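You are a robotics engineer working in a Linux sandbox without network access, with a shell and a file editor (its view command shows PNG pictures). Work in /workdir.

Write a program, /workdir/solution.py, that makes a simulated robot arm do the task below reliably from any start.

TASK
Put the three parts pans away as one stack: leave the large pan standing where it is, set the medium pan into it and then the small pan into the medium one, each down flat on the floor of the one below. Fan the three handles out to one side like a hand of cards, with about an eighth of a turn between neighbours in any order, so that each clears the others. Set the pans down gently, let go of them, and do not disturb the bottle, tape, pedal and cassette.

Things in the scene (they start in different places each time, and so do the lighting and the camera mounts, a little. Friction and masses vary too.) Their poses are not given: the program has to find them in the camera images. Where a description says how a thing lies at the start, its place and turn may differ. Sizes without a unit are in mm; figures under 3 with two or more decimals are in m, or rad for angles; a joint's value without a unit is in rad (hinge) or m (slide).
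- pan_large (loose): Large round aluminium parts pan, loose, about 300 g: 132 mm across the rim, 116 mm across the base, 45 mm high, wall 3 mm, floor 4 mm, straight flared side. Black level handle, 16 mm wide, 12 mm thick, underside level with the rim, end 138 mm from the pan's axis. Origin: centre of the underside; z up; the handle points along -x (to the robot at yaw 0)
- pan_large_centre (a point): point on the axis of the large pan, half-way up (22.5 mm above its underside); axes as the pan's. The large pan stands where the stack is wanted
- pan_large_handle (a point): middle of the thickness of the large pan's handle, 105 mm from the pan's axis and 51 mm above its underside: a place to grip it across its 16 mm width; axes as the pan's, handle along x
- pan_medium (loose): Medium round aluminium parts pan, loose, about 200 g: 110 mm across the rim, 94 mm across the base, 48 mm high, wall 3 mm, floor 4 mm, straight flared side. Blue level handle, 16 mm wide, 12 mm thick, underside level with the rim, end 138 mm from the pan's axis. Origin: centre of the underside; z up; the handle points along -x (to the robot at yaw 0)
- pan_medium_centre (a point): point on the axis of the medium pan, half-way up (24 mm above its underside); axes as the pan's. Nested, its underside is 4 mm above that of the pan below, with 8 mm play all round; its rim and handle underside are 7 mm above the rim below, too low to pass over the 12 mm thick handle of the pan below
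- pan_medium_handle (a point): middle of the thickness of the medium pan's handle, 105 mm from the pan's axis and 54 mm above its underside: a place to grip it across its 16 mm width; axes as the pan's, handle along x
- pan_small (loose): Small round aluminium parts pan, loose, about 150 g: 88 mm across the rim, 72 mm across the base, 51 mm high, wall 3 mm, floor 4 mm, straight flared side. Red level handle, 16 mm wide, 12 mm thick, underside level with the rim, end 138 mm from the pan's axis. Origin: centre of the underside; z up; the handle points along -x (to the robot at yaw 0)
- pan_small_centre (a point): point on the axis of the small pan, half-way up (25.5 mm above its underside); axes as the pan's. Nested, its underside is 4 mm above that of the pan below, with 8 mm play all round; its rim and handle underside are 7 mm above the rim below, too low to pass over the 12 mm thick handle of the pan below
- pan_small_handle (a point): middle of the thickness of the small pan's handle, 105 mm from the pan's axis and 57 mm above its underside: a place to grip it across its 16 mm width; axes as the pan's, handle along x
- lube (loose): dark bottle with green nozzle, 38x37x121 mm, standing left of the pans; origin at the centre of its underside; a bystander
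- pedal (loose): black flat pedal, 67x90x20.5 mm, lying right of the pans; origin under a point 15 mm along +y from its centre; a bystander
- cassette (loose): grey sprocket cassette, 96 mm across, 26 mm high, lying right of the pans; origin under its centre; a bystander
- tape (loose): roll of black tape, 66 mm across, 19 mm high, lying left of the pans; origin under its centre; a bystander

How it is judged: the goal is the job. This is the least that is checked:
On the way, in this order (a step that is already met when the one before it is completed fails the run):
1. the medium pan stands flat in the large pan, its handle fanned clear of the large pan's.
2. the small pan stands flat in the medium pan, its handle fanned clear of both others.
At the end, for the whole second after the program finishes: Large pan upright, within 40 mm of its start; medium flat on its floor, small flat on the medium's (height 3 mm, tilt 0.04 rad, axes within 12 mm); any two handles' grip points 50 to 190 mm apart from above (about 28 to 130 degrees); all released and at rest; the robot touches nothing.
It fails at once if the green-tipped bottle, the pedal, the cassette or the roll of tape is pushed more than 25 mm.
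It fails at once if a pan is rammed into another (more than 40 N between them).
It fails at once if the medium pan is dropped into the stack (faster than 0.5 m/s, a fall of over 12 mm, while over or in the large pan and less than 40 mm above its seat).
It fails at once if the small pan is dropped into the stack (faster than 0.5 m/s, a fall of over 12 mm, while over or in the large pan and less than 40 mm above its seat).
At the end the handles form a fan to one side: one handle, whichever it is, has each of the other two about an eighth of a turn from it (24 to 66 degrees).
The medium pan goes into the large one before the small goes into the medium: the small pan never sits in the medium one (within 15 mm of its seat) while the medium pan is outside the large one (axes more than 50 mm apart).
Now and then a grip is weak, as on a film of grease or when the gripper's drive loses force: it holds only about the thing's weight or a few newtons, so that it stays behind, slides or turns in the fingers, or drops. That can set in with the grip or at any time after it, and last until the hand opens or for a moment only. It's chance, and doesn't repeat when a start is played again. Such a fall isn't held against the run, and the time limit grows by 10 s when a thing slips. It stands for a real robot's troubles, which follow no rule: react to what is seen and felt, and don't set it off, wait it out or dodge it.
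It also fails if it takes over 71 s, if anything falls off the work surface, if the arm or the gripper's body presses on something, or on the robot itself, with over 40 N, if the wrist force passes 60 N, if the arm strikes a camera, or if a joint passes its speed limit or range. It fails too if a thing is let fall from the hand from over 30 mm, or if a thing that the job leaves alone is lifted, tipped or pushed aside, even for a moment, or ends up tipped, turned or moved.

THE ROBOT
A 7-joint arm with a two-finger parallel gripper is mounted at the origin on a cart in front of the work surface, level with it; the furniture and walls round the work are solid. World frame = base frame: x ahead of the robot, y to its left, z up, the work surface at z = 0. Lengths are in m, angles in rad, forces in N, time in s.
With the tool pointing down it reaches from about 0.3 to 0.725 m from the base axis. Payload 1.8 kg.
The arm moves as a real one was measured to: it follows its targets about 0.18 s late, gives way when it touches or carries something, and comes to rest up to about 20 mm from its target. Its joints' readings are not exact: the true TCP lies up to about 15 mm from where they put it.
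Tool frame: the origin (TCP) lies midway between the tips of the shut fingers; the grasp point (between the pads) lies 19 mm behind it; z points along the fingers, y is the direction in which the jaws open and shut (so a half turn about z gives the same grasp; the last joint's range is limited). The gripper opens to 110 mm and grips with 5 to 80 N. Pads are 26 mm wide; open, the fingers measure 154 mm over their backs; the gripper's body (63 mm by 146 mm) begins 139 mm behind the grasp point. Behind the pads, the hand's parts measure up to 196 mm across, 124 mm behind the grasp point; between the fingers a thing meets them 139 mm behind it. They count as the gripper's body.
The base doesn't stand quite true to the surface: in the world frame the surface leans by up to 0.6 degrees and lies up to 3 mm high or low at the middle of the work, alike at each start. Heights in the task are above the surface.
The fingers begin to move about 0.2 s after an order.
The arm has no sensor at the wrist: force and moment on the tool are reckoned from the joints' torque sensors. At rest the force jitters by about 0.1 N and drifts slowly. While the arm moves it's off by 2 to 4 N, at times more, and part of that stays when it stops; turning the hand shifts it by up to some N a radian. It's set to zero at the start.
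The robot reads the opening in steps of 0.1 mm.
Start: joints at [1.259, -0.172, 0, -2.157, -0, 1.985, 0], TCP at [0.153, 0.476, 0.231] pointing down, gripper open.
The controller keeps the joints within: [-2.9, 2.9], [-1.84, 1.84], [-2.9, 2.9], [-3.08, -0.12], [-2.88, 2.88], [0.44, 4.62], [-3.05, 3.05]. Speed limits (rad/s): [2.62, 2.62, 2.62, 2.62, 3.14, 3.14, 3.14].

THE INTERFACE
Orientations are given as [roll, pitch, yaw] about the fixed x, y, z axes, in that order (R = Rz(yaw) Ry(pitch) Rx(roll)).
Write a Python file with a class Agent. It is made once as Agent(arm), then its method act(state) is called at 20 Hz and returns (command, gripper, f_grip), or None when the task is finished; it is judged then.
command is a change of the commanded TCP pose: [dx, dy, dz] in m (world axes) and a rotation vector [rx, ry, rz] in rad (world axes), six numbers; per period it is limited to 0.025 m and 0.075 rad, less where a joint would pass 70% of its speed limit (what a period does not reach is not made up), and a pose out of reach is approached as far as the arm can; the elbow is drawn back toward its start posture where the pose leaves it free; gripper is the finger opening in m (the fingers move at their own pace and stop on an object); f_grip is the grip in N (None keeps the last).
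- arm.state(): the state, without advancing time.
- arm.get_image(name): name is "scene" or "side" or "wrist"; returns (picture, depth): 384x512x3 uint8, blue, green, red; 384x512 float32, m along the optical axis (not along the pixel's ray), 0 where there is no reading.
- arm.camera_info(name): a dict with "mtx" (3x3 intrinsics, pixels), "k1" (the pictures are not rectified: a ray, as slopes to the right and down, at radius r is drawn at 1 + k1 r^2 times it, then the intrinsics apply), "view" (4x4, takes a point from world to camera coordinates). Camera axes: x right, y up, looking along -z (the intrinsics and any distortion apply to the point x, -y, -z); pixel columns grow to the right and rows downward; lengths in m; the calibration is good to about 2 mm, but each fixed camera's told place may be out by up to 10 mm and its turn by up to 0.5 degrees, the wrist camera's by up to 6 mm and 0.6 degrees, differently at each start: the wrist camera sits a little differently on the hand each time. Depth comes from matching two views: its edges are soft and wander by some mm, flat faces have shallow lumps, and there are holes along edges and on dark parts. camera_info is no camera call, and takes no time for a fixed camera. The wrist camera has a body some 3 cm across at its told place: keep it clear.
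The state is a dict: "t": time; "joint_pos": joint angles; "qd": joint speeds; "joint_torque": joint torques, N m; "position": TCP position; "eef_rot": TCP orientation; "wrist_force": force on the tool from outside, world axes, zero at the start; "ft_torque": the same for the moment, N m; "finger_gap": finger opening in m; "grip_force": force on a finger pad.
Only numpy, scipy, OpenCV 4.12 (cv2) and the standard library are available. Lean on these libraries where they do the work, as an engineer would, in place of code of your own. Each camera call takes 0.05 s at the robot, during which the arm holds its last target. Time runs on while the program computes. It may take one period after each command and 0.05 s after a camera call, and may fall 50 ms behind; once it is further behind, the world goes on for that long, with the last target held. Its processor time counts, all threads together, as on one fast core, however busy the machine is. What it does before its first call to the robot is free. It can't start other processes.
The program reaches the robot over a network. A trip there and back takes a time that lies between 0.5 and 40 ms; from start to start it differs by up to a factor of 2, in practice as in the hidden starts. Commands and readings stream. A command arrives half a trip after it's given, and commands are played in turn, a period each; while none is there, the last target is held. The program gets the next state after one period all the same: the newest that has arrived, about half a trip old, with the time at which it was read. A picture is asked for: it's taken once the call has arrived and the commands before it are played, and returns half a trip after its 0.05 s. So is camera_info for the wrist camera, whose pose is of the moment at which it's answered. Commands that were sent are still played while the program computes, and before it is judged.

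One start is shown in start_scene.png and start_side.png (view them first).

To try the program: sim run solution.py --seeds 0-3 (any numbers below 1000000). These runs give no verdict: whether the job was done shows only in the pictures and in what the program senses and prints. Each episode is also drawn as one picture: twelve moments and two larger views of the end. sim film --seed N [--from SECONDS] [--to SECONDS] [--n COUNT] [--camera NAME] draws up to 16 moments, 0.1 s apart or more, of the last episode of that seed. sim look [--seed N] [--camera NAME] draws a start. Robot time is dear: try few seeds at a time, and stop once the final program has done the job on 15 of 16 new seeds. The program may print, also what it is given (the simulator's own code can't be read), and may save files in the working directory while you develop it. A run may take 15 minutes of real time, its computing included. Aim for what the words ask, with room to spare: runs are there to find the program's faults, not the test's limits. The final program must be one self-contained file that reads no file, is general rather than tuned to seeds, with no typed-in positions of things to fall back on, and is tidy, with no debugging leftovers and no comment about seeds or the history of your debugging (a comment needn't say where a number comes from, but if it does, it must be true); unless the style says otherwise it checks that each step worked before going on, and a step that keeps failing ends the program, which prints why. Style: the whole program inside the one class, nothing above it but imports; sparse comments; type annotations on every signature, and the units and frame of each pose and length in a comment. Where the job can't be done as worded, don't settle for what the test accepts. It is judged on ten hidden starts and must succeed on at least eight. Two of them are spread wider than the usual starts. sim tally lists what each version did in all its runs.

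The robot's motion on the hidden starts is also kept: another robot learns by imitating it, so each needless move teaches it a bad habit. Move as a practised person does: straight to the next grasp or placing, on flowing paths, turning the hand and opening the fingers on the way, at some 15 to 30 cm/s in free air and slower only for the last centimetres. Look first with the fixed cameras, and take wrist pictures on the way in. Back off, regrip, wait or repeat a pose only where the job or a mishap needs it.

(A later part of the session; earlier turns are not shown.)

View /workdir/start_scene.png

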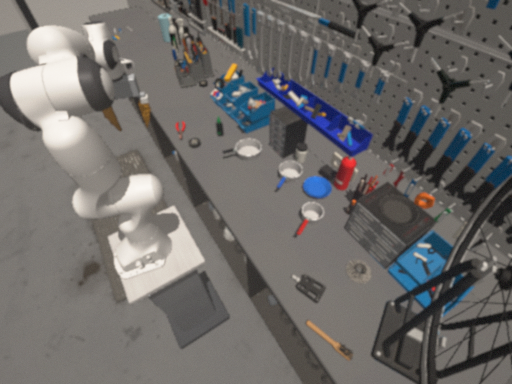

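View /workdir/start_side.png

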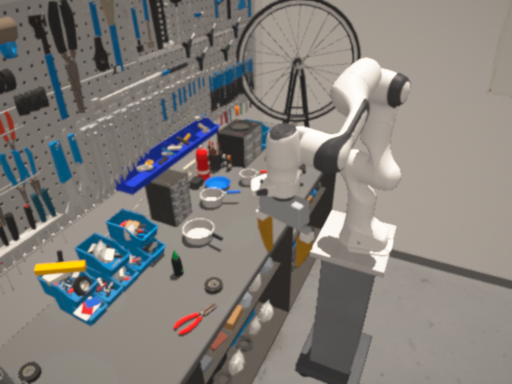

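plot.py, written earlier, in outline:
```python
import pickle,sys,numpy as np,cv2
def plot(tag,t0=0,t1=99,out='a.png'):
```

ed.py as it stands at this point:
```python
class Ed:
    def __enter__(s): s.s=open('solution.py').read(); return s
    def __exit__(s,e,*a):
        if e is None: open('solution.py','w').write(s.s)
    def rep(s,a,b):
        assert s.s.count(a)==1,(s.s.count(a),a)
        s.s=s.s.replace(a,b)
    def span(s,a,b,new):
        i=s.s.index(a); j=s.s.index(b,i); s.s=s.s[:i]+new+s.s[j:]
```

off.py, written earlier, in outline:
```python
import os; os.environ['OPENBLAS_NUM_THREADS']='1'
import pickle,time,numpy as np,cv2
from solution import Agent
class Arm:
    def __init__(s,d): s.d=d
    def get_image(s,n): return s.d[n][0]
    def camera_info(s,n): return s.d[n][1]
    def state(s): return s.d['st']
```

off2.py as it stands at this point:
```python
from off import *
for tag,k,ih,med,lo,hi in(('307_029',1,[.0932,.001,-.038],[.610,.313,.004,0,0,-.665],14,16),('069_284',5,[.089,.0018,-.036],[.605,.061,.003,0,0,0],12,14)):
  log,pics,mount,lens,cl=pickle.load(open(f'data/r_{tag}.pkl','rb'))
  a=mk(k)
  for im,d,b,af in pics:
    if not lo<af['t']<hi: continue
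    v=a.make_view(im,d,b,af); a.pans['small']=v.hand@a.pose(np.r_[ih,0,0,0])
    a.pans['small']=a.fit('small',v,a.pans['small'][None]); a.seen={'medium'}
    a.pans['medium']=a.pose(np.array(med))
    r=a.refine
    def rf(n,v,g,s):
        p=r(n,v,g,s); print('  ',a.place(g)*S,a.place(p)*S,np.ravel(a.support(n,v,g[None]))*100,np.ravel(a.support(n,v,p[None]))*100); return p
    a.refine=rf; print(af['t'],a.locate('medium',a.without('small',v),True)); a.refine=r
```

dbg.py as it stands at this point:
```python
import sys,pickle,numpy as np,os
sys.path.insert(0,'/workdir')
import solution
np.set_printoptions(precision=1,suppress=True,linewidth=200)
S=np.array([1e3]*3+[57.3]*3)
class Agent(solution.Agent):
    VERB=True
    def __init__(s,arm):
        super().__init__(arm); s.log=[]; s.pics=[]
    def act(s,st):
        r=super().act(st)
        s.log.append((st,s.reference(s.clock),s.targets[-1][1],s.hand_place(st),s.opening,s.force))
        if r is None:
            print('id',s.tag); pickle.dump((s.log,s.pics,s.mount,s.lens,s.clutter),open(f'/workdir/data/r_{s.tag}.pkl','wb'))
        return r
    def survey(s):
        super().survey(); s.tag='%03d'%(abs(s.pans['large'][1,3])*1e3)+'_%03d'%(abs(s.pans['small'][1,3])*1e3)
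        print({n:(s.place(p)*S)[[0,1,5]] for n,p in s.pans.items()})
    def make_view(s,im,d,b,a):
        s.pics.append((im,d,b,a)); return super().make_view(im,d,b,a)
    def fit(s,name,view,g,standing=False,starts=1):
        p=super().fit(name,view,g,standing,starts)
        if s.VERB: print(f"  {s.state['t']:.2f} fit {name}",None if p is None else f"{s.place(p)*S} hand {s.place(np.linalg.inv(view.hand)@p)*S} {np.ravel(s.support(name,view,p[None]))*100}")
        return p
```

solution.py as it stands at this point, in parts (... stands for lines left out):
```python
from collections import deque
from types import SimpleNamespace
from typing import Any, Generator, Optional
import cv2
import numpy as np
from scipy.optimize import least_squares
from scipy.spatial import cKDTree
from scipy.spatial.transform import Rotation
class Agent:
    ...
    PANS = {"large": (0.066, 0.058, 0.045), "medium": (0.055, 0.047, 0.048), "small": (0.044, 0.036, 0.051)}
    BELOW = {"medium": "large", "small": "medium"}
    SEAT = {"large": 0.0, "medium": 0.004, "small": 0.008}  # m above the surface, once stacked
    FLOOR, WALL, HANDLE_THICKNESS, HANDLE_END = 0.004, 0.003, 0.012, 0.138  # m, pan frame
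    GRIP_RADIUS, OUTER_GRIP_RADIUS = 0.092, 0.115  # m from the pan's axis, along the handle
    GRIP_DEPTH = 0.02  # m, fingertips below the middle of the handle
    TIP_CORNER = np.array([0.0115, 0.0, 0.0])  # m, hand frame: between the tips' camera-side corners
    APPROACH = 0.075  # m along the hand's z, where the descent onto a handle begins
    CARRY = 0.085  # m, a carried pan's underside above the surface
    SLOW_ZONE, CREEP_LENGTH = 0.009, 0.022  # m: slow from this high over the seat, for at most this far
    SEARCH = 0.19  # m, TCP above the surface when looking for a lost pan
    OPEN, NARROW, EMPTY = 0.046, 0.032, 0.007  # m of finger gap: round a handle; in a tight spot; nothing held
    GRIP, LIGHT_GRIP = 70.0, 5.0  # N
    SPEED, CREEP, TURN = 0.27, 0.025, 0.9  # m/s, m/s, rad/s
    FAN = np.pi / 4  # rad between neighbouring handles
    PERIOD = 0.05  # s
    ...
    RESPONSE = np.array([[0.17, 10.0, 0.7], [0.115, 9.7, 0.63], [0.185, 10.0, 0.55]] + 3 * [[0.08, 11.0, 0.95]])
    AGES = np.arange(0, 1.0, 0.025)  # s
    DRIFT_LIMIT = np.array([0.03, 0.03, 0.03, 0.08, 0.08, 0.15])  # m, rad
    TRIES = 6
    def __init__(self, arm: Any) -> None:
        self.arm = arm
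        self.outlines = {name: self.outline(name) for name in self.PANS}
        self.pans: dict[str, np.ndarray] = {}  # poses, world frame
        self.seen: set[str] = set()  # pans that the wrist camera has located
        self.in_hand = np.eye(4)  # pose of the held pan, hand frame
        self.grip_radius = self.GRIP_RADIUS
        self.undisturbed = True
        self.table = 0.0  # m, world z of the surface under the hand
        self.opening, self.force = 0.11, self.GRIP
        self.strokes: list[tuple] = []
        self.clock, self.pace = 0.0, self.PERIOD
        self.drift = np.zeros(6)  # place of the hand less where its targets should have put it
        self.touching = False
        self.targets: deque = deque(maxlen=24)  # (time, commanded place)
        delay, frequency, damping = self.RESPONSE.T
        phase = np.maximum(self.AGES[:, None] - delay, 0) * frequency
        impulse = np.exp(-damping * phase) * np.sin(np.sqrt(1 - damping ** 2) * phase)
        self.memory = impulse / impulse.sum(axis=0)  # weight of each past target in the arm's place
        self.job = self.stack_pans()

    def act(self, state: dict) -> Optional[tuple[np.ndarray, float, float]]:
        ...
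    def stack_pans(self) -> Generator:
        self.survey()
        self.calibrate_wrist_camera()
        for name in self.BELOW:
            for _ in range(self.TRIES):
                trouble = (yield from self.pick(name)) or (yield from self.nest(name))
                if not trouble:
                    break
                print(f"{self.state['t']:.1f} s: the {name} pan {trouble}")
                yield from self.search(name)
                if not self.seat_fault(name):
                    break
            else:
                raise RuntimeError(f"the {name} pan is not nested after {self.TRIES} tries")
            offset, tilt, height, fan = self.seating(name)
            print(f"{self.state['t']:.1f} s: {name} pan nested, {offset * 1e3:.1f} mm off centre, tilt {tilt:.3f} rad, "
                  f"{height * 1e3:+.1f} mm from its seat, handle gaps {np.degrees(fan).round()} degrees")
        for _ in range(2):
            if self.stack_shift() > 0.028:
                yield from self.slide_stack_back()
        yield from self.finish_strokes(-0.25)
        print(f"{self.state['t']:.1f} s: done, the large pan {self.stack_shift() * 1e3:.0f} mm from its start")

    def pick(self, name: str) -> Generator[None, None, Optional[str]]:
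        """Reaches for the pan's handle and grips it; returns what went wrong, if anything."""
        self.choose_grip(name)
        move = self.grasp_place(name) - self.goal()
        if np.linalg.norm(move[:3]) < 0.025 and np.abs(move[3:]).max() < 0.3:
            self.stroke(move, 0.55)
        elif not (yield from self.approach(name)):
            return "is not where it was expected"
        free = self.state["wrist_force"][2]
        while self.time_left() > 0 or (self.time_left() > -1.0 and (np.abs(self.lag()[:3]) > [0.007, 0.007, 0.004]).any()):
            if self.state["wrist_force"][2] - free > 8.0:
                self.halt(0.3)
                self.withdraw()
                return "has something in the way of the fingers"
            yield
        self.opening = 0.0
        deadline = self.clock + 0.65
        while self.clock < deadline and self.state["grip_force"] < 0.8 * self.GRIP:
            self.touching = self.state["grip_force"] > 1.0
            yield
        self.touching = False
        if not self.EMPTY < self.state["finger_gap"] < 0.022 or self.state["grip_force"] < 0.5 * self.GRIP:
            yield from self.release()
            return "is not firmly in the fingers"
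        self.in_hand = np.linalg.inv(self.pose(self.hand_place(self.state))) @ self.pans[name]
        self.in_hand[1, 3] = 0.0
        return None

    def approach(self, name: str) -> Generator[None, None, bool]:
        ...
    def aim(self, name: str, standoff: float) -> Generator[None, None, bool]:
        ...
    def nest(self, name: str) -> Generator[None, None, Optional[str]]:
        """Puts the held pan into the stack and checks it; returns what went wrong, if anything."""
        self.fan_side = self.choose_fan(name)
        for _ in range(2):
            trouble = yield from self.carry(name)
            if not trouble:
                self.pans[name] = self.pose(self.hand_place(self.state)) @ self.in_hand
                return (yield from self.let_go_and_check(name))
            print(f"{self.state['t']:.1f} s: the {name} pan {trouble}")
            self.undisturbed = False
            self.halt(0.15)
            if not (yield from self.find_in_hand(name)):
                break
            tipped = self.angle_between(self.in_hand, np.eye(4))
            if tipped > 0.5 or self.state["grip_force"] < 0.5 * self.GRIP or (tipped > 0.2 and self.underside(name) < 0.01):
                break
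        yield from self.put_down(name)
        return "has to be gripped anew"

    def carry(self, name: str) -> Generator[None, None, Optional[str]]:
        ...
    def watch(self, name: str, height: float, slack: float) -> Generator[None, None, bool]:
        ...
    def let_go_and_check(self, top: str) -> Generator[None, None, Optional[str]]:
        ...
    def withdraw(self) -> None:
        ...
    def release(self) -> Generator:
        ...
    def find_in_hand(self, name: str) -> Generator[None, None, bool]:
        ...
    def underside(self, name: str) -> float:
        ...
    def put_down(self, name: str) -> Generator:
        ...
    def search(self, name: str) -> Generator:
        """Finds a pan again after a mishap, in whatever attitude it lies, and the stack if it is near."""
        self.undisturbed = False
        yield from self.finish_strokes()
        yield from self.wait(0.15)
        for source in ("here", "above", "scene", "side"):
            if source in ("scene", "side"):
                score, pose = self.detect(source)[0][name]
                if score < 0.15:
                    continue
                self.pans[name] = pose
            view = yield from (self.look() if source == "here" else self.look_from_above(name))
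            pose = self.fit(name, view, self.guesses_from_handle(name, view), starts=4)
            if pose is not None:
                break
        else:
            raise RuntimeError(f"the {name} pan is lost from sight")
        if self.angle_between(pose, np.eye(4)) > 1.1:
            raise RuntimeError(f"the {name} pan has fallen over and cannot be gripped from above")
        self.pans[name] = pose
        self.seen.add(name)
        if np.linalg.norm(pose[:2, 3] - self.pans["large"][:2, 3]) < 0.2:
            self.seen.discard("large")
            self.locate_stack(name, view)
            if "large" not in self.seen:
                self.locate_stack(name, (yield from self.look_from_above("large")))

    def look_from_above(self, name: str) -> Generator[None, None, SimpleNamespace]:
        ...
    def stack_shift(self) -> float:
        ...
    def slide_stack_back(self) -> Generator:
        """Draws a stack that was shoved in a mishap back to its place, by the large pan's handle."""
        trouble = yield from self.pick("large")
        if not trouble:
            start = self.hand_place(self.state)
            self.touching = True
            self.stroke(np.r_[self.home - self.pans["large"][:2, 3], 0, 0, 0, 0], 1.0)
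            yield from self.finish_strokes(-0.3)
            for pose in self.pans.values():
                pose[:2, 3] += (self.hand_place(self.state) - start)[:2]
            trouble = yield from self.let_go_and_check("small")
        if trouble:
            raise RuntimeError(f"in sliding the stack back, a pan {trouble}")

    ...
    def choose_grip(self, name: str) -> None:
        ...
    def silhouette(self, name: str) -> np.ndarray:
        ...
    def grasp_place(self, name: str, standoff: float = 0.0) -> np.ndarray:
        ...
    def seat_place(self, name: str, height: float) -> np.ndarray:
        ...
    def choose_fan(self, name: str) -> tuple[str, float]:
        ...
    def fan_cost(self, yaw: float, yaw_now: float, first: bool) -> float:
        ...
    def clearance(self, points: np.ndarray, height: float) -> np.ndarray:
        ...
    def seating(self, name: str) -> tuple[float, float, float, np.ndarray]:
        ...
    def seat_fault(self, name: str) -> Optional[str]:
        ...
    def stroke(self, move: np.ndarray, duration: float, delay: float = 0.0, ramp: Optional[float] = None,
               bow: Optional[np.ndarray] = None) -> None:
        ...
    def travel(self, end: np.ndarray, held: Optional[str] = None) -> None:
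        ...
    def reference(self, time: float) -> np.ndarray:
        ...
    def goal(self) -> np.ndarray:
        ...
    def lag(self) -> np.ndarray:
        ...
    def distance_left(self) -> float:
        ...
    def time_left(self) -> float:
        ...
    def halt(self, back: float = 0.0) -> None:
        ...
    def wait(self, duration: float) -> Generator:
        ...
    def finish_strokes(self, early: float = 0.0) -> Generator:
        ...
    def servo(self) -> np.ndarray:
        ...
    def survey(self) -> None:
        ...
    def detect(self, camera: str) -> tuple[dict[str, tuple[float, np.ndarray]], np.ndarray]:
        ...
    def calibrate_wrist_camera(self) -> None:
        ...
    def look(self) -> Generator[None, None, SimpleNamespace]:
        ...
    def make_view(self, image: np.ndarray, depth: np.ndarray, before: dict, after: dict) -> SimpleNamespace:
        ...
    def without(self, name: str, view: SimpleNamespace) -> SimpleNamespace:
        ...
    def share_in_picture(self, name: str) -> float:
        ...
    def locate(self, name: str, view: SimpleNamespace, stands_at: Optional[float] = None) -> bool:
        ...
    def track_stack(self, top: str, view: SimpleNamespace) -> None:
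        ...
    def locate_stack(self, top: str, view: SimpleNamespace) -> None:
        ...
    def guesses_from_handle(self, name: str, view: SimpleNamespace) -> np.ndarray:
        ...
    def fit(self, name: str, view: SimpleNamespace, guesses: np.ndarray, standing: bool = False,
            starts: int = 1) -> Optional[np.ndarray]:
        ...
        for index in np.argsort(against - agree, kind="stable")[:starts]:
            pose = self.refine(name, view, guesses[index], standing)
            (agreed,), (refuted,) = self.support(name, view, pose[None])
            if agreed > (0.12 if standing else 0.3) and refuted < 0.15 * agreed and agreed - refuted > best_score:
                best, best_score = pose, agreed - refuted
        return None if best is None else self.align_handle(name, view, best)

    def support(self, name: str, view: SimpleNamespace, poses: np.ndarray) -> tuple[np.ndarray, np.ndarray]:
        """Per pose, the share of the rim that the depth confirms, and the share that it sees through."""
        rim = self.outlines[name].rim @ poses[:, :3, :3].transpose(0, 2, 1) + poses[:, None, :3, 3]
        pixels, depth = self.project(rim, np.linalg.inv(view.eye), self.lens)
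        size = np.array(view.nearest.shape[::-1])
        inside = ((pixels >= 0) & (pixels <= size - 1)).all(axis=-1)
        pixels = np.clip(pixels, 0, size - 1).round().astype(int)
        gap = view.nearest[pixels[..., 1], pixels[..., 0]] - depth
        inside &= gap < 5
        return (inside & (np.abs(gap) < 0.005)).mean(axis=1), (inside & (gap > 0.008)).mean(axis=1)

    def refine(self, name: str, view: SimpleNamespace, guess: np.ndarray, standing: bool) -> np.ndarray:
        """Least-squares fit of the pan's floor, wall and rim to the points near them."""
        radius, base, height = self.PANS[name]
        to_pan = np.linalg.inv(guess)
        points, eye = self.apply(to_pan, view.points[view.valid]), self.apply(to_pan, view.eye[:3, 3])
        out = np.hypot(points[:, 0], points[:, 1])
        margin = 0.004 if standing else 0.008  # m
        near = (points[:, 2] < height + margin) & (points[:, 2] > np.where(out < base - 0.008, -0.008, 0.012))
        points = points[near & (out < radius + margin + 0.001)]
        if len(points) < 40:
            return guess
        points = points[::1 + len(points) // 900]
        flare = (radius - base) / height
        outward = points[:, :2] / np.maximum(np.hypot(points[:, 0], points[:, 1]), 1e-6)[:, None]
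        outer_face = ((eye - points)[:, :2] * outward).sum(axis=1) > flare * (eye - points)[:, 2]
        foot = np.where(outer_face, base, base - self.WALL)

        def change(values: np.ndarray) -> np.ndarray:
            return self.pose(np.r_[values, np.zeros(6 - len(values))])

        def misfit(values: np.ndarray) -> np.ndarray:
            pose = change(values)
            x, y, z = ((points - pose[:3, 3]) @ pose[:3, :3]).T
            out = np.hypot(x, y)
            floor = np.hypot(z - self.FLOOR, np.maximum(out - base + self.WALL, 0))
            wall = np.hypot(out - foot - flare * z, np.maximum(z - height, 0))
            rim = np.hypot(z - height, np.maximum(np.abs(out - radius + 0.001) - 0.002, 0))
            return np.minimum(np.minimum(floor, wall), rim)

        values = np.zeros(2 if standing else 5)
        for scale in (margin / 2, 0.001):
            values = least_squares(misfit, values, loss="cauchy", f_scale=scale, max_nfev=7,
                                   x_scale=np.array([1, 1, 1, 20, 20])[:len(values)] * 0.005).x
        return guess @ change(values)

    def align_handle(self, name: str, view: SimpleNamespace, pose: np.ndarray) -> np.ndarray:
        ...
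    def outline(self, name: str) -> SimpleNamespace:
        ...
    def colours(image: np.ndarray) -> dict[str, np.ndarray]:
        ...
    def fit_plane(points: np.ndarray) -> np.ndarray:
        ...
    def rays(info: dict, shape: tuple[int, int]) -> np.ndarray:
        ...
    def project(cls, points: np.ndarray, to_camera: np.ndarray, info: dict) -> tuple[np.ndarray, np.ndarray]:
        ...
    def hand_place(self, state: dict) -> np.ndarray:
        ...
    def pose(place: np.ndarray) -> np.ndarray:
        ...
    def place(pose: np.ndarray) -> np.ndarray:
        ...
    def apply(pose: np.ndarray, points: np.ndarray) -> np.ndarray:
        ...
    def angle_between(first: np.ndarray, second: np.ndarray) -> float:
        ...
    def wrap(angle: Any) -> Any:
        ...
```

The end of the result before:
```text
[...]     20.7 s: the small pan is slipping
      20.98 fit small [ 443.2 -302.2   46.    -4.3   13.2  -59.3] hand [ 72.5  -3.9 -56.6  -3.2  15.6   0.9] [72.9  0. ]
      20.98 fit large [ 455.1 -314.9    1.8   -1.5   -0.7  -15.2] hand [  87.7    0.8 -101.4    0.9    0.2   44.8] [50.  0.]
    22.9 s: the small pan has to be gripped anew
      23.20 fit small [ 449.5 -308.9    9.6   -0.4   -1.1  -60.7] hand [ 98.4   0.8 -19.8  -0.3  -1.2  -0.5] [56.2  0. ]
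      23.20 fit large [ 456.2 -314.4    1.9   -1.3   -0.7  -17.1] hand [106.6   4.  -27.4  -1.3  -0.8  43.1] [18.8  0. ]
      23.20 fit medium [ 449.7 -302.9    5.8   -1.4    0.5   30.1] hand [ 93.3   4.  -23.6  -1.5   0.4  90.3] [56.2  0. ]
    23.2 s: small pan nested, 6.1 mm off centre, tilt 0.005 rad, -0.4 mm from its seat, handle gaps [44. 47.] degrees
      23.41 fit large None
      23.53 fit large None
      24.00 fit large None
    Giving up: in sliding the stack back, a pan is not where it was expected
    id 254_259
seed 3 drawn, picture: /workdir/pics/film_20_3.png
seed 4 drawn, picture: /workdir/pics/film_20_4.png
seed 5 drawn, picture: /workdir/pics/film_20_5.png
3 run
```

```bash
cd /workdir; python3 -c "
from plot import *
pics('069_284',15.5,18,'a.png');pics('254_259',19.9,25,'b.png');plot('254_259',4,10,'c.png')"
```

View /workdir/a.png

View /workdir/b.png

View /workdir/c.png

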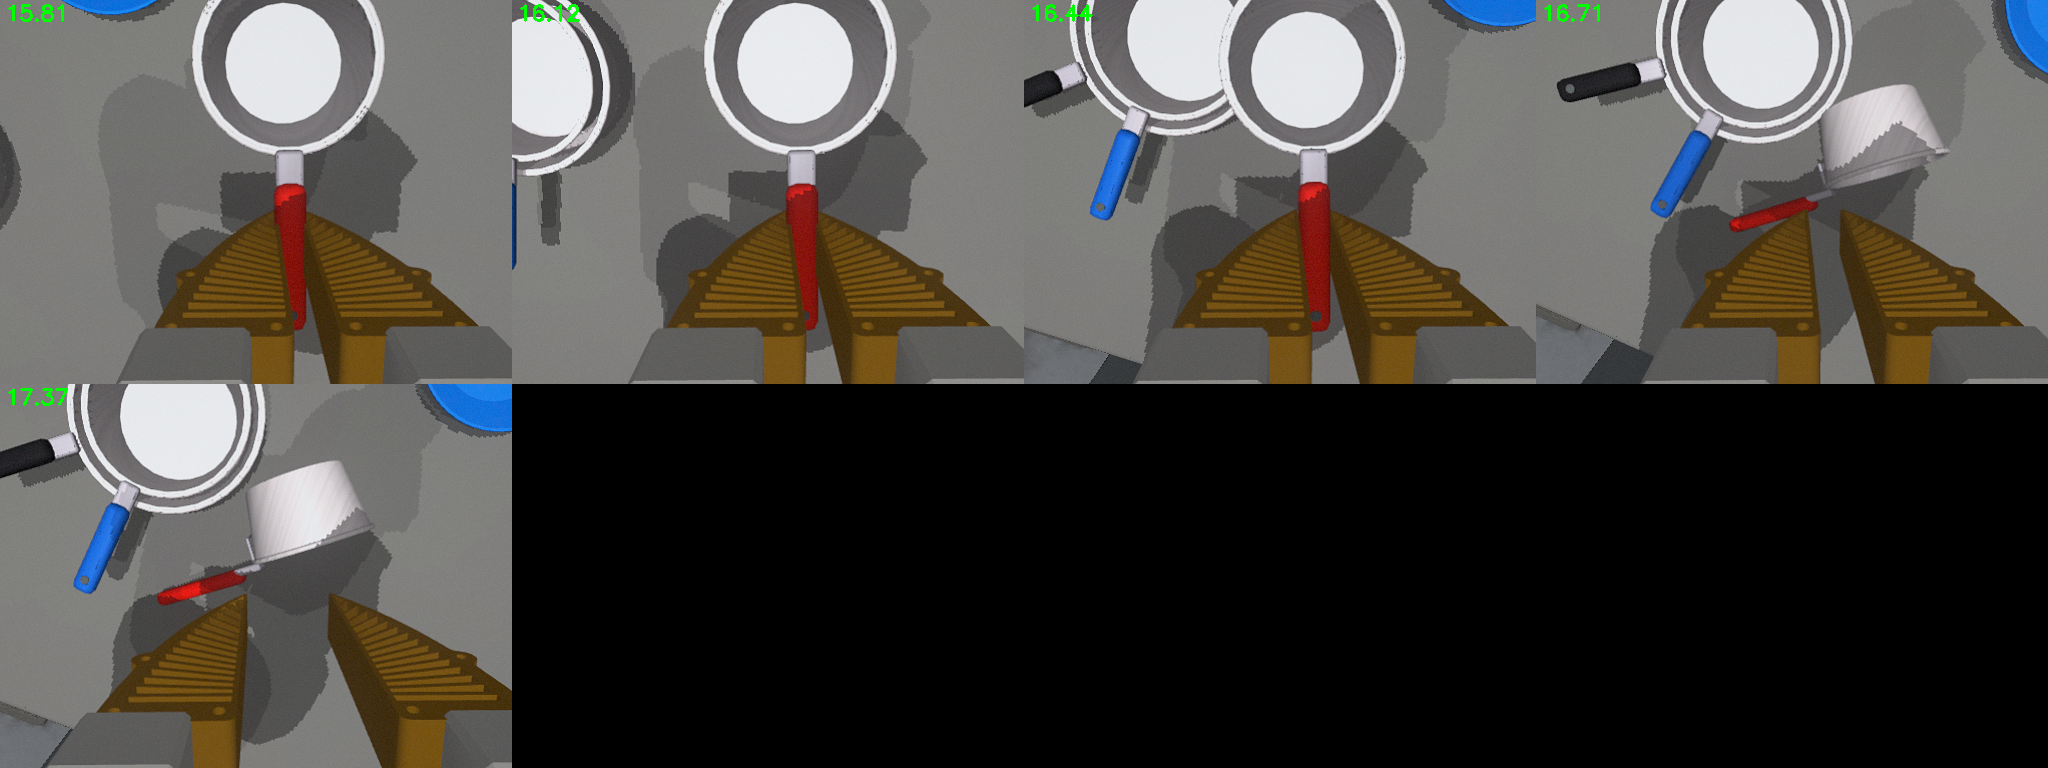

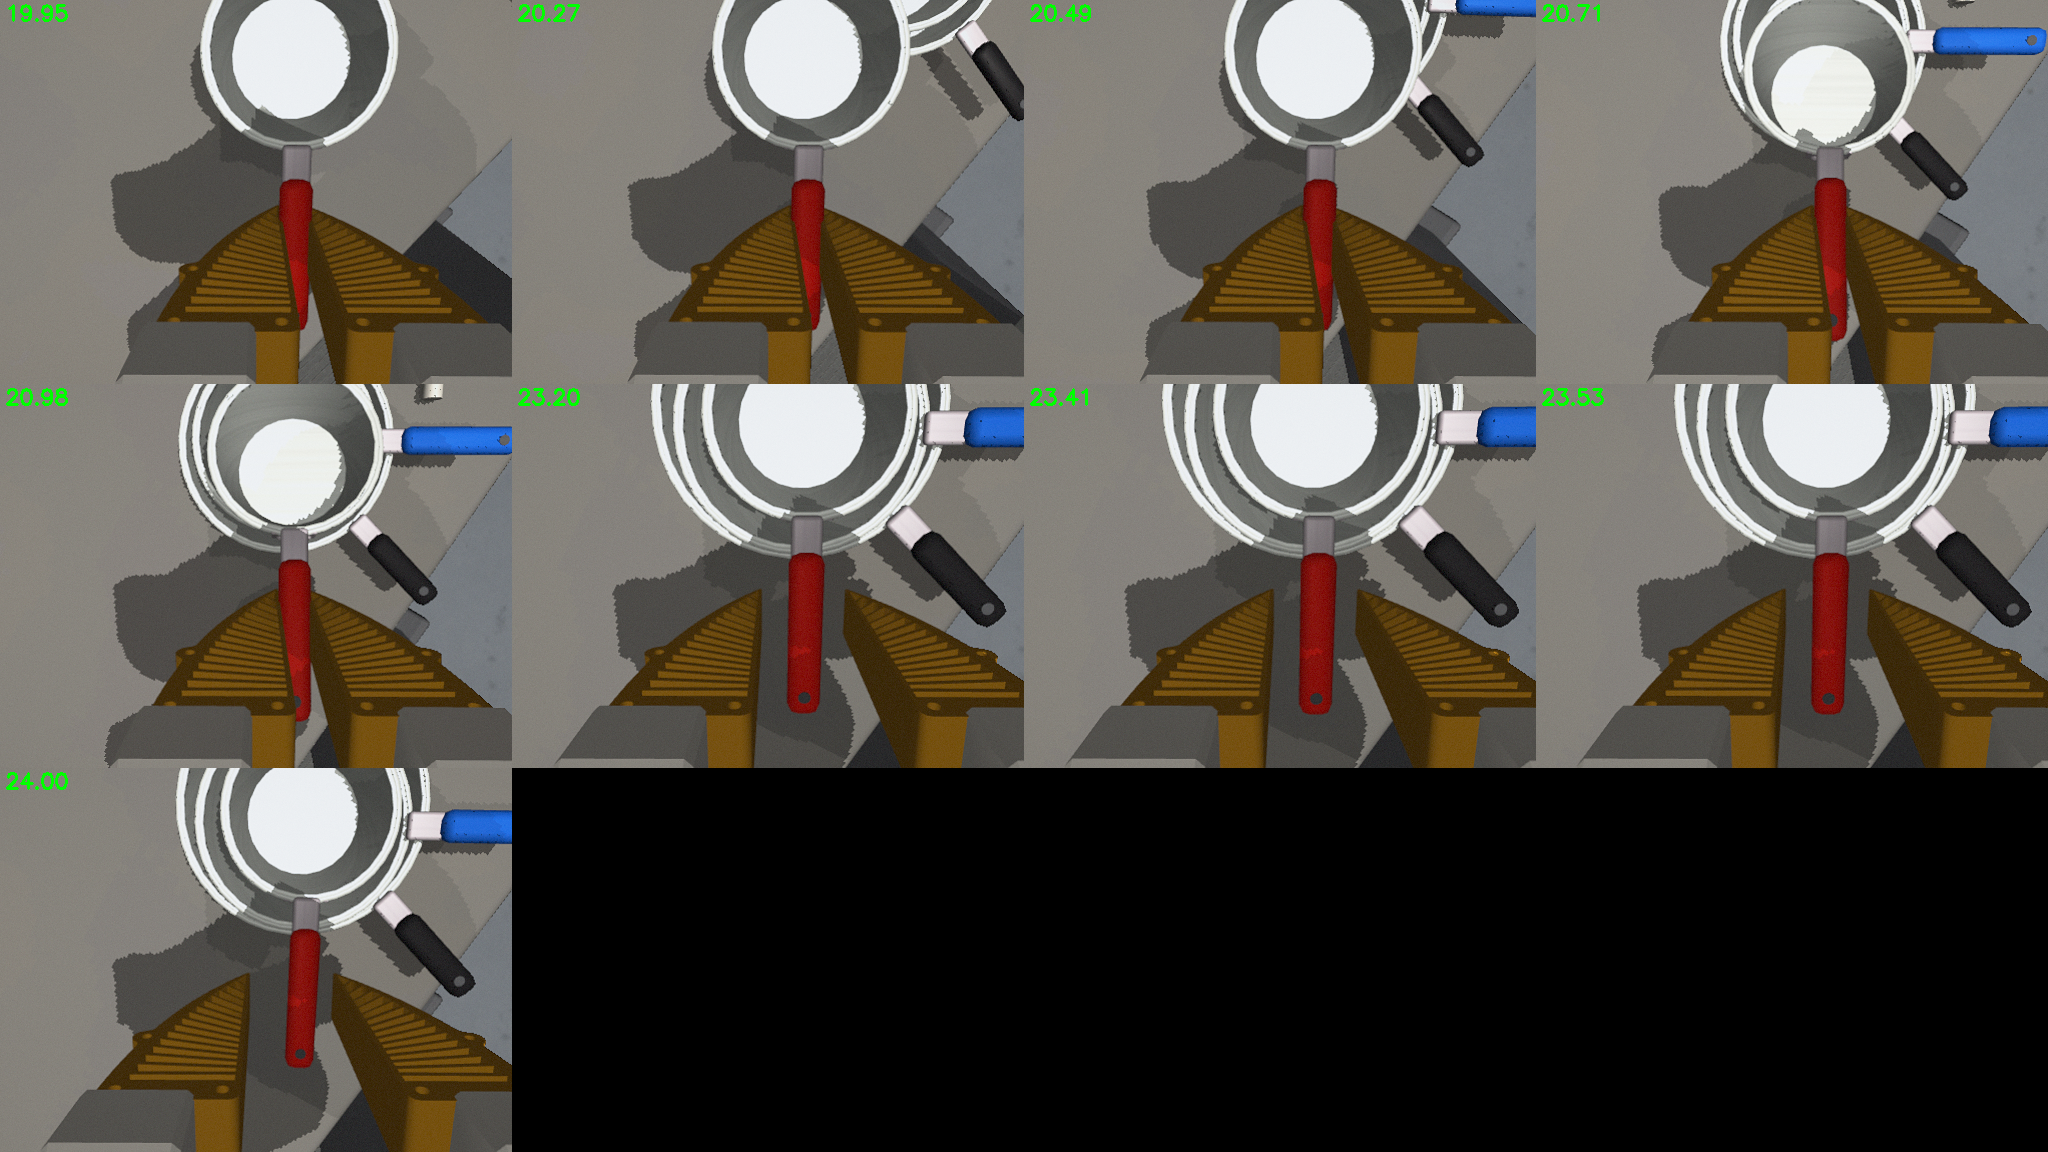

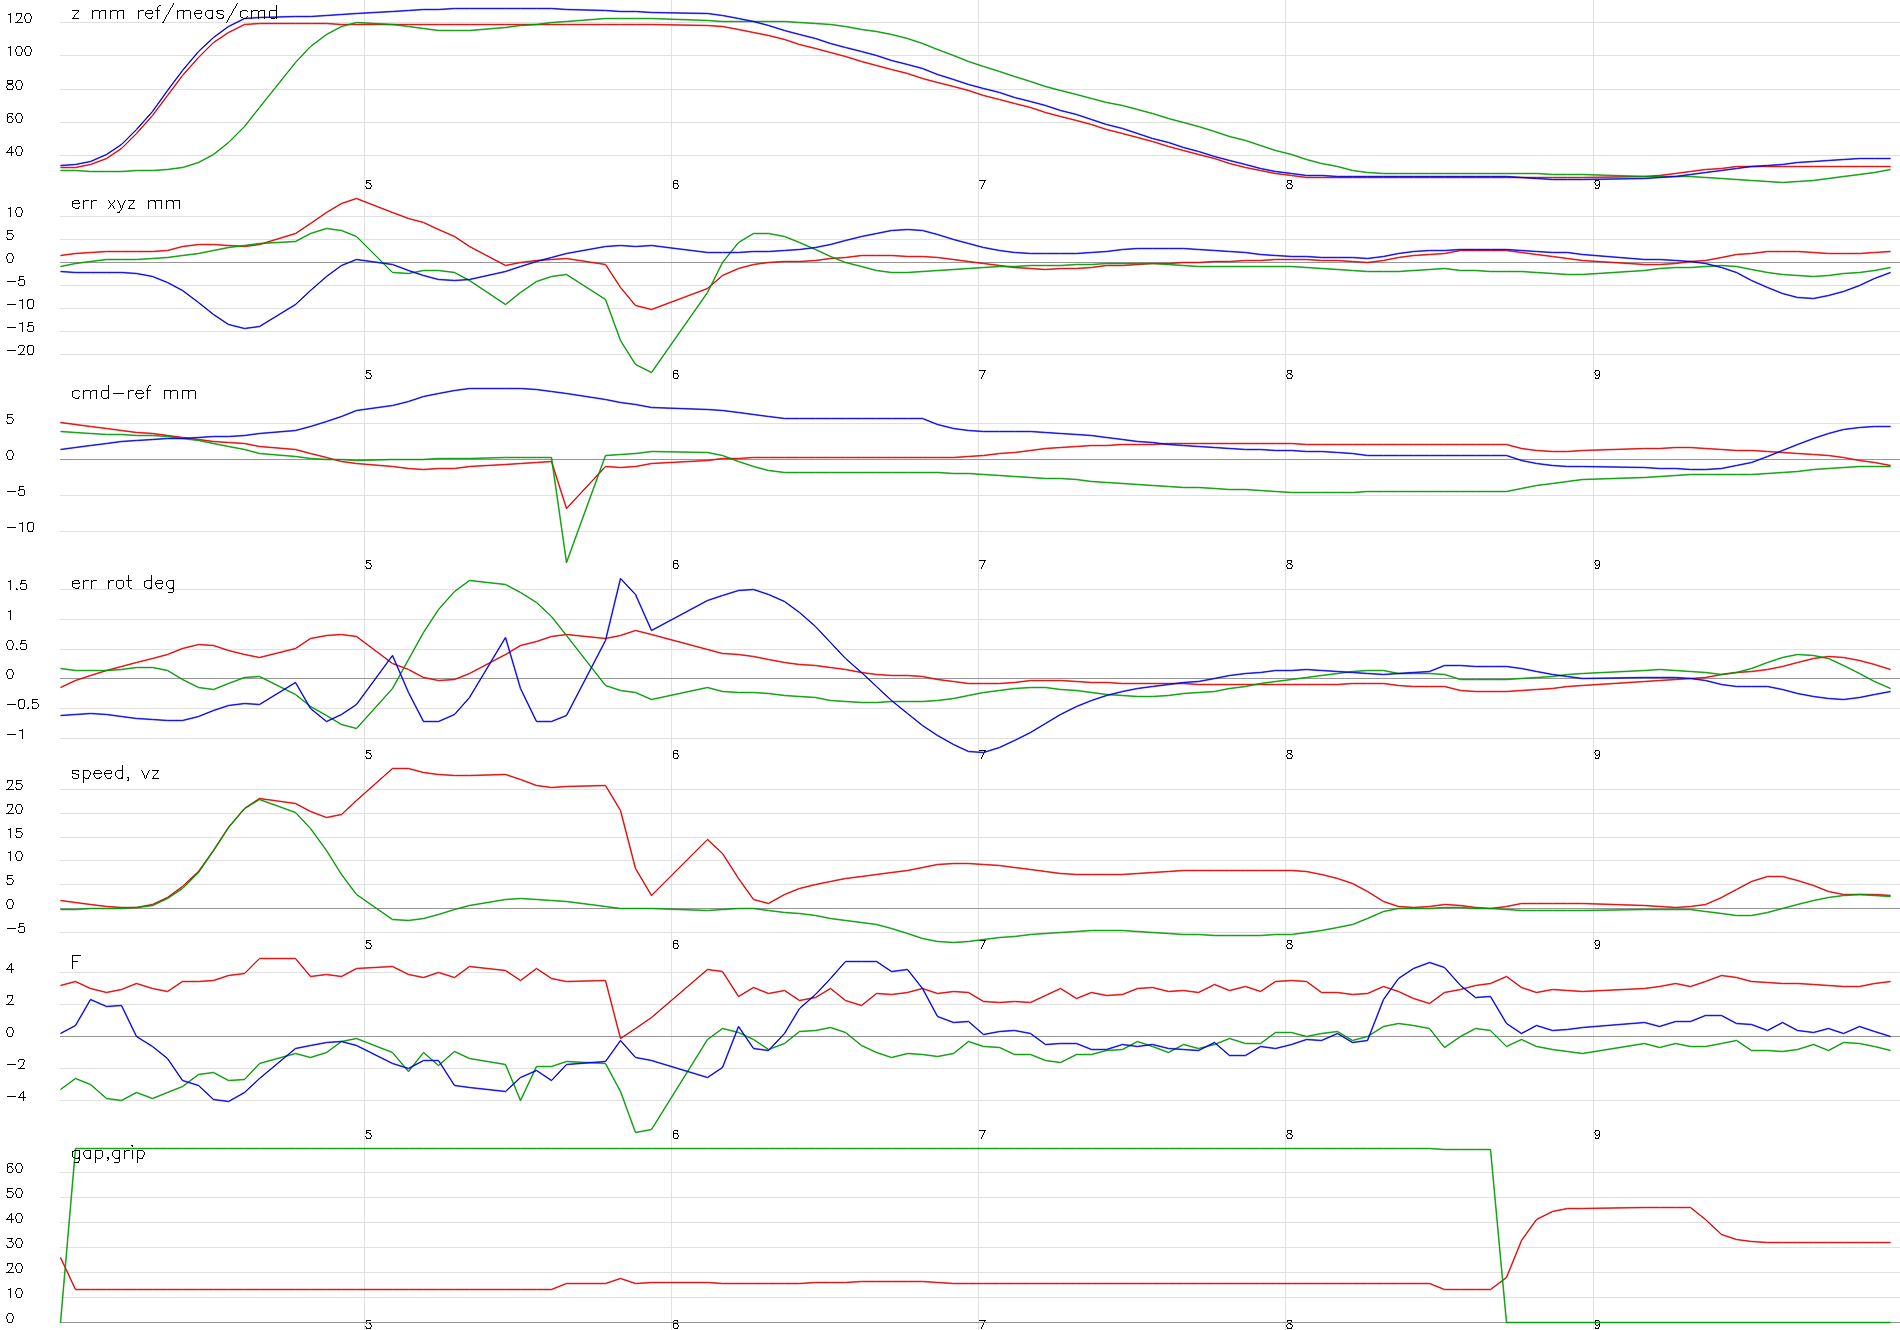

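```bash
cd /workdir; cp data/r_069_284.pkl data/side.pk; python3 - <<'E'
from ed import *
with Ed() as e:
    e.span("    def support(","    def refine(",'''    def support(self, name: str, view: SimpleNamespace, poses: np.ndarray) -> tuple[np.ndarray, np.ndarray]:
        """Per pose, how much of the rim the depth confirms, and how much of rim and floor it sees through."""
        outline = self.outlines[name]
        probes = np.vstack([outline.rim, outline.floor[::4] / 2]) @ poses[:, :3, :3].transpose(0, 2, 1) + poses[:, None, :3, 3]
        pixels, depth = self.project(probes, np.linalg.inv(view.eye), self.lens)
        size = np.array(view.nearest.shape[::-1])
        inside = ((pixels >= 0) & (pixels <= size - 1)).all(axis=-1)
        pixels = np.clip(pixels, 0, size - 1).round().astype(int)
        gap = view.nearest[pixels[..., 1], pixels[..., 0]] - depth
        inside &= gap < 5
        confirmed = (inside & (np.abs(gap) < 0.005))[:, :len(outline.rim)]
        return confirmed.mean(axis=1), (inside & (gap > 0.008)).sum(axis=1) / len(outline.rim)

''')
    e.rep('''            return "is not where it was expected"
        free =''','''            return "is not where it was expected"
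        return (yield from self.grip(name))

    def grip(self, name: str) -> Generator[None, None, Optional[str]]:
        """Ends the descent and closes the fingers; returns what went wrong, if anything."""
        free =''')
    e.rep('''        trouble = yield from self.pick("large")
''','''        self.choose_grip("large")
        yield from self.finish_strokes(0.2)
        self.travel(self.grasp_place("large", self.APPROACH + 0.01))
        yield from self.finish_strokes(0.2)
        self.stroke(self.grasp_place("large") - self.goal(), 1.2)
        trouble = yield from self.grip("large")
''')
    e.rep('''                if not self.seat_fault(name):
                    break
''','''                if not self.seat_fault(name):
                    if self.goal()[2] < self.table + 0.1:
                        self.withdraw()
                    break
''')
    e.rep('''            self.undisturbed = False
            self.halt(0.15)''','''            self.undisturbed &= self.distance_left() > 0.25
            self.halt(0.15)''')
    e.rep('''        self.undisturbed = False
        yield from self.finish_strokes()''','''        yield from self.finish_strokes()''')
    e.rep('''        if np.linalg.norm(pose[:2, 3] - self.pans["large"][:2, 3]) < 0.2:
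''','''        has_moved = np.linalg.norm(pose[:3, 3] - self.picked_from) > 0.015
        if has_moved and np.linalg.norm(pose[:2, 3] - self.pans["large"][:2, 3]) < 0.2:
            self.undisturbed = False
''')
    e.rep('''        self.choose_grip(name)
        move =''','''        self.choose_grip(name)
        self.picked_from = self.pans[name][:3, 3].copy()
        move =''')
    e.rep('''        self.in_hand[1, 3] = 0.0
''','''        self.in_hand[1, 3] = 0.0
        self.picked_from = self.pans[name][:3, 3].copy()
''')
    e.rep("        self.undisturbed = True\n","        self.picked_from = np.zeros(3)  # m, world frame\n        self.undisturbed = True  # no mishap near the large pan so far\n")
E
cat > off2.py <<'E'
from off import *
log,pics,mount,lens,cl=pickle.load(open(f'data/side.pk','rb'))
a=mk(5)
for im,d,b,af in pics[-2:]:
    v=a.make_view(im,d,b,af)
    r=a.refine
    def rf(n,v,g,s):
        p=r(n,v,g,s); print('  ',a.place(g)*S,a.place(p)*S,np.ravel(a.support(n,v,g[None]))*100,np.ravel(a.support(n,v,p[None]))*100); return p
    a.refine=rf; g=a.guesses_from_handle('small',v); p=a.fit('small',v,g,starts=4); print(af['t'],len(g),p is not None and a.place(p)*S); a.refine=r
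E
python3 off2.py; sed -i 's/VERB=True/VERB=False/' dbg.py; sim run dbg.py --seeds 10-19 | cut -c1-170 | grep -v drawn
```

```text
5 t 0.13 0.036 mount corr [-2.8 -0.6  3.9] 4250 [array([581.,  70., -44.]), array([623., 256., -40.]), array([ 596., -284.,  -22.])] ('large', 1.0)
   [606.9 -26.6  39.1  68.7 -21.3 -39. ] [605.5 -27.1  34.   69.3 -21.2 -38.8] [70.8  0. ] [47.9  0. ]
   [603.3 -23.7  37.3  68.7 -21.3 -39. ] [605.4 -27.3  34.1  69.3 -21.3 -39.1] [60.4  4.2] [47.9  0. ]
   [408.4  26.4 -63.3  32.6  21.3 141. ] [407.1  -6.8 -47.2  79.2  45.5 164.1] [27.1  0. ] [20.8  0. ]
   [402.1  27.3 -63.   36.6  21.3 141. ] [396.6  -9.  -37.  102.6  50.1 179. ] [27.1  0. ] [14.6  0. ]
16.7083 1261 [605.5 -27.1  34.   70.  -15.8 -41. ]
   [598.6 -35.1  33.4  72.7 -18.4 -45.7] [594.8 -38.6  38.   78.9 -18.2 -45.1] [47.9  2.1] [ 8.3 77.1]
   [598.5 -33.5  37.1  76.7 -18.4 -45.7] [596.2 -38.   37.2  78.5 -18.3 -45.5] [39.6  0. ] [10.4 60.4]
   [601.8 -36.9  38.7  76.7 -18.4 -45.7] [596.1 -38.   37.3  78.5 -18.3 -45.5] [35.4  2.1] [14.6 64.6]
   [416.5  39.7 -63.4  24.5  18.4 134.3] [425.1  68.9 -55.    1.    1.6 126.8] [31.2  0. ] [89.6  0. ]
17.3667 1261 [425.1  68.9 -55.    1.    1.6 126.8]
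seed 10: ran (20.36 s, 0.24 s of it while the program computed)
  peaks (forces smoothed over 0.04 s; joint_speed as a share of its limit): {'wrist_N': 3.19, 'joint_speed': 0.34}
  printed:
    {'large': array([ 539., -296.,  -36.]), 'medium': array([503., 199.,  14.]), 'small': array([614.,  22., -20.])}
    8.0 s: medium pan nested, 5.8 mm off centre, tilt 0.002 rad, -0.3 mm from its seat, handle gaps [43.] degrees
    11.2 s: the small pan is slipping
    12.5 s: the small pan has to be gripped anew
    18.4 s: small pan nested, 3.3 mm off centre, tilt 0.001 rad, -0.1 mm from its seat, handle gaps [48. 44.] degrees
    19.0 s: done, the large pan 6 mm from its start
    id 296_022
seed 11: ran (16.92 s, 0.13 s of it while the program computed)
  peaks (forces smoothed over 0.04 s; joint_speed as a share of its limit): {'wrist_N': 3.97, 'joint_speed': 0.27}
  printed:
    {'large': array([617.,  -5., -52.]), 'medium': array([ 539., -146.,  -32.]), 'small': array([530., 403.,  16.])}
    7.6 s: medium pan nested, 3.0 mm off centre, tilt 0.002 rad, -0.1 mm from its seat, handle gaps [44.] degrees
    15.0 s: small pan nested, 5.9 mm off centre, tilt 0.003 rad, -0.2 mm from its seat, handle gaps [44. 43.] degrees
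    15.6 s: done, the large pan 2 mm from its start
    id 005_402
seed 12: ran (22.12 s, 0.32 s of it while the program computed)
  peaks (forces smoothed over 0.04 s; joint_speed as a share of its limit): {'wrist_N': 4.28, 'joint_speed': 0.41}
  printed:
    {'large': array([ 536., -149.,    0.]), 'medium': array([458., 349., -34.]), 'small': array([617.,  70.,  12.])}
    4.0 s: the medium pan is slipping
    5.4 s: the medium pan has to be gripped anew
    10.3 s: the medium pan is slipping
    13.7 s: medium pan nested, 5.1 mm off centre, tilt 0.003 rad, -0.2 mm from its seat, handle gaps [46.] degrees
    20.2 s: small pan nested, 6.4 mm off centre, tilt 0.003 rad, -0.1 mm from its seat, handle gaps [46. 45.] degrees
    20.8 s: done, the large pan 7 mm from its start
    id 149_069
seed 13: ran (17.78 s, 0.12 s of it while the program computed)
  peaks (forces smoothed over 0.04 s; joint_speed as a share of its limit): {'wrist_N': 3.69, 'joint_speed': 0.39}
  printed:
    {'large': array([ 626., -239.,  -40.]), 'medium': array([596., 244., -64.]), 'small': array([590.,  28.,  40.])}
    9.4 s: medium pan nested, 2.9 mm off centre, tilt 0.002 rad, -0.1 mm from its seat, handle gaps [44.] degrees
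    15.9 s: small pan nested, 3.8 mm off centre, tilt 0.003 rad, -0.3 mm from its seat, handle gaps [44. 44.] degrees
    16.5 s: done, the large pan 1 mm from its start
    id 239_028
seed 14: ran (17.77 s, 0.12 s of it while the program computed)
  peaks (forces smoothed over 0.04 s; joint_speed as a share of its limit): {'wrist_N': 4.3, 'joint_speed': 0.4}
  printed:
    {'large': array([500., 292.,  24.]), 'medium': array([ 476., -101.,   28.]), 'small': array([512., 139., -20.])}
    8.9 s: medium pan nested, 4.1 mm off centre, tilt 0.002 rad, -0.1 mm from its seat, handle gaps [46.] degrees
    15.9 s: small pan nested, 2.2 mm off centre, tilt 0.005 rad, -0.1 mm from its seat, handle gaps [46. 44.] degrees
    16.5 s: done, the large pan 4 mm from its start
    id 292_139
seed 15: ran (17.02 s, 0.11 s of it while the program computed)
  peaks (forces smoothed over 0.04 s; joint_speed as a share of its limit): {'wrist_N': 3.63, 'joint_speed': 0.33}
  printed:
    {'large': array([524., 145.,   2.]), 'medium': array([ 605., -218.,   -4.]), 'small': array([521., 307.,  40.])}
    8.5 s: medium pan nested, 4.2 mm off centre, tilt 0.003 rad, -0.0 mm from its seat, handle gaps [44.] degrees
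    15.1 s: small pan nested, 3.1 mm off centre, tilt 0.006 rad, -0.1 mm from its seat, handle gaps [46. 44.] degrees
    15.7 s: done, the large pan 7 mm from its start
    id 145_307
seed 16: ran (16.81 s, 0.12 s of it while the program computed)
  peaks (forces smoothed over 0.04 s; joint_speed as a share of its limit): {'wrist_N': 5.01, 'joint_speed': 0.27}
  printed:
    {'large': array([ 575., -209.,  -28.]), 'medium': array([563., 280.,   8.]), 'small': array([677.,  49.,   2.])}
    8.0 s: medium pan nested, 5.6 mm off centre, tilt 0.000 rad, -0.1 mm from its seat, handle gaps [43.] degrees
    14.9 s: small pan nested, 2.3 mm off centre, tilt 0.001 rad, -0.2 mm from its seat, handle gaps [47. 44.] degrees
    15.5 s: done, the large pan 4 mm from its start
    id 209_049
seed 17: ran (17.8 s, 0.13 s of it while the program computed)
  peaks (forces smoothed over 0.04 s; joint_speed as a share of its limit): {'wrist_N': 4.59, 'joint_speed': 0.52}
  printed:
    {'large': array([533., -35.,  -8.]), 'medium': array([ 554., -236.,    6.]), 'small': array([572., 328.,   8.])}
    8.8 s: medium pan nested, 3.7 mm off centre, tilt 0.001 rad, -0.1 mm from its seat, handle gaps [46.] degrees
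    15.9 s: small pan nested, 4.4 mm off centre, tilt 0.003 rad, -0.1 mm from its seat, handle gaps [46. 44.] degrees
    16.5 s: done, the large pan 4 mm from its start
    id 035_327
seed 18: ran (16.98 s, 0.14 s of it while the program computed)
  peaks (forces smoothed over 0.04 s; joint_speed as a share of its limit): {'wrist_N': 3.71, 'joint_speed': 0.46}
  printed:
    {'large': array([539., -32., -16.]), 'medium': array([ 512., -290.,    8.]), 'small': array([518., 145., -10.])}
    8.6 s: medium pan nested, 4.9 mm off centre, tilt 0.004 rad, -0.1 mm from its seat, handle gaps [43.] degrees
    15.1 s: small pan nested, 3.9 mm off centre, tilt 0.007 rad, -0.1 mm from its seat, handle gaps [47. 44.] degrees
    15.7 s: done, the large pan 5 mm from its start
    id 032_145
seed 19: ran (22.93 s, 0.31 s of it while the program computed)
  peaks (forces smoothed over 0.04 s; joint_speed as a share of its limit): {'wrist_N': 3.29, 'joint_speed': 0.34}
  printed:
    {'large': array([440., 280., -46.]), 'medium': array([ 539., -116.,   26.]), 'small': array([560.,  58.,  -6.])}
    4.6 s: the medium pan is slipping
    6.0 s: the medium pan has to be gripped anew
    7.6 s: the medium pan is slipping
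    8.9 s: the medium pan has to be gripped anew
    14.7 s: medium pan nested, 5.3 mm off centre, tilt 0.004 rad, -0.0 mm from its seat, handle gaps [43.] degrees
    21.0 s: small pan nested, 5.5 mm off centre, tilt 0.000 rad, -0.1 mm from its seat, handle gaps [43. 44.] degrees
    21.6 s: done, the large pan 2 mm from its start
    id 280_057
10 run
```

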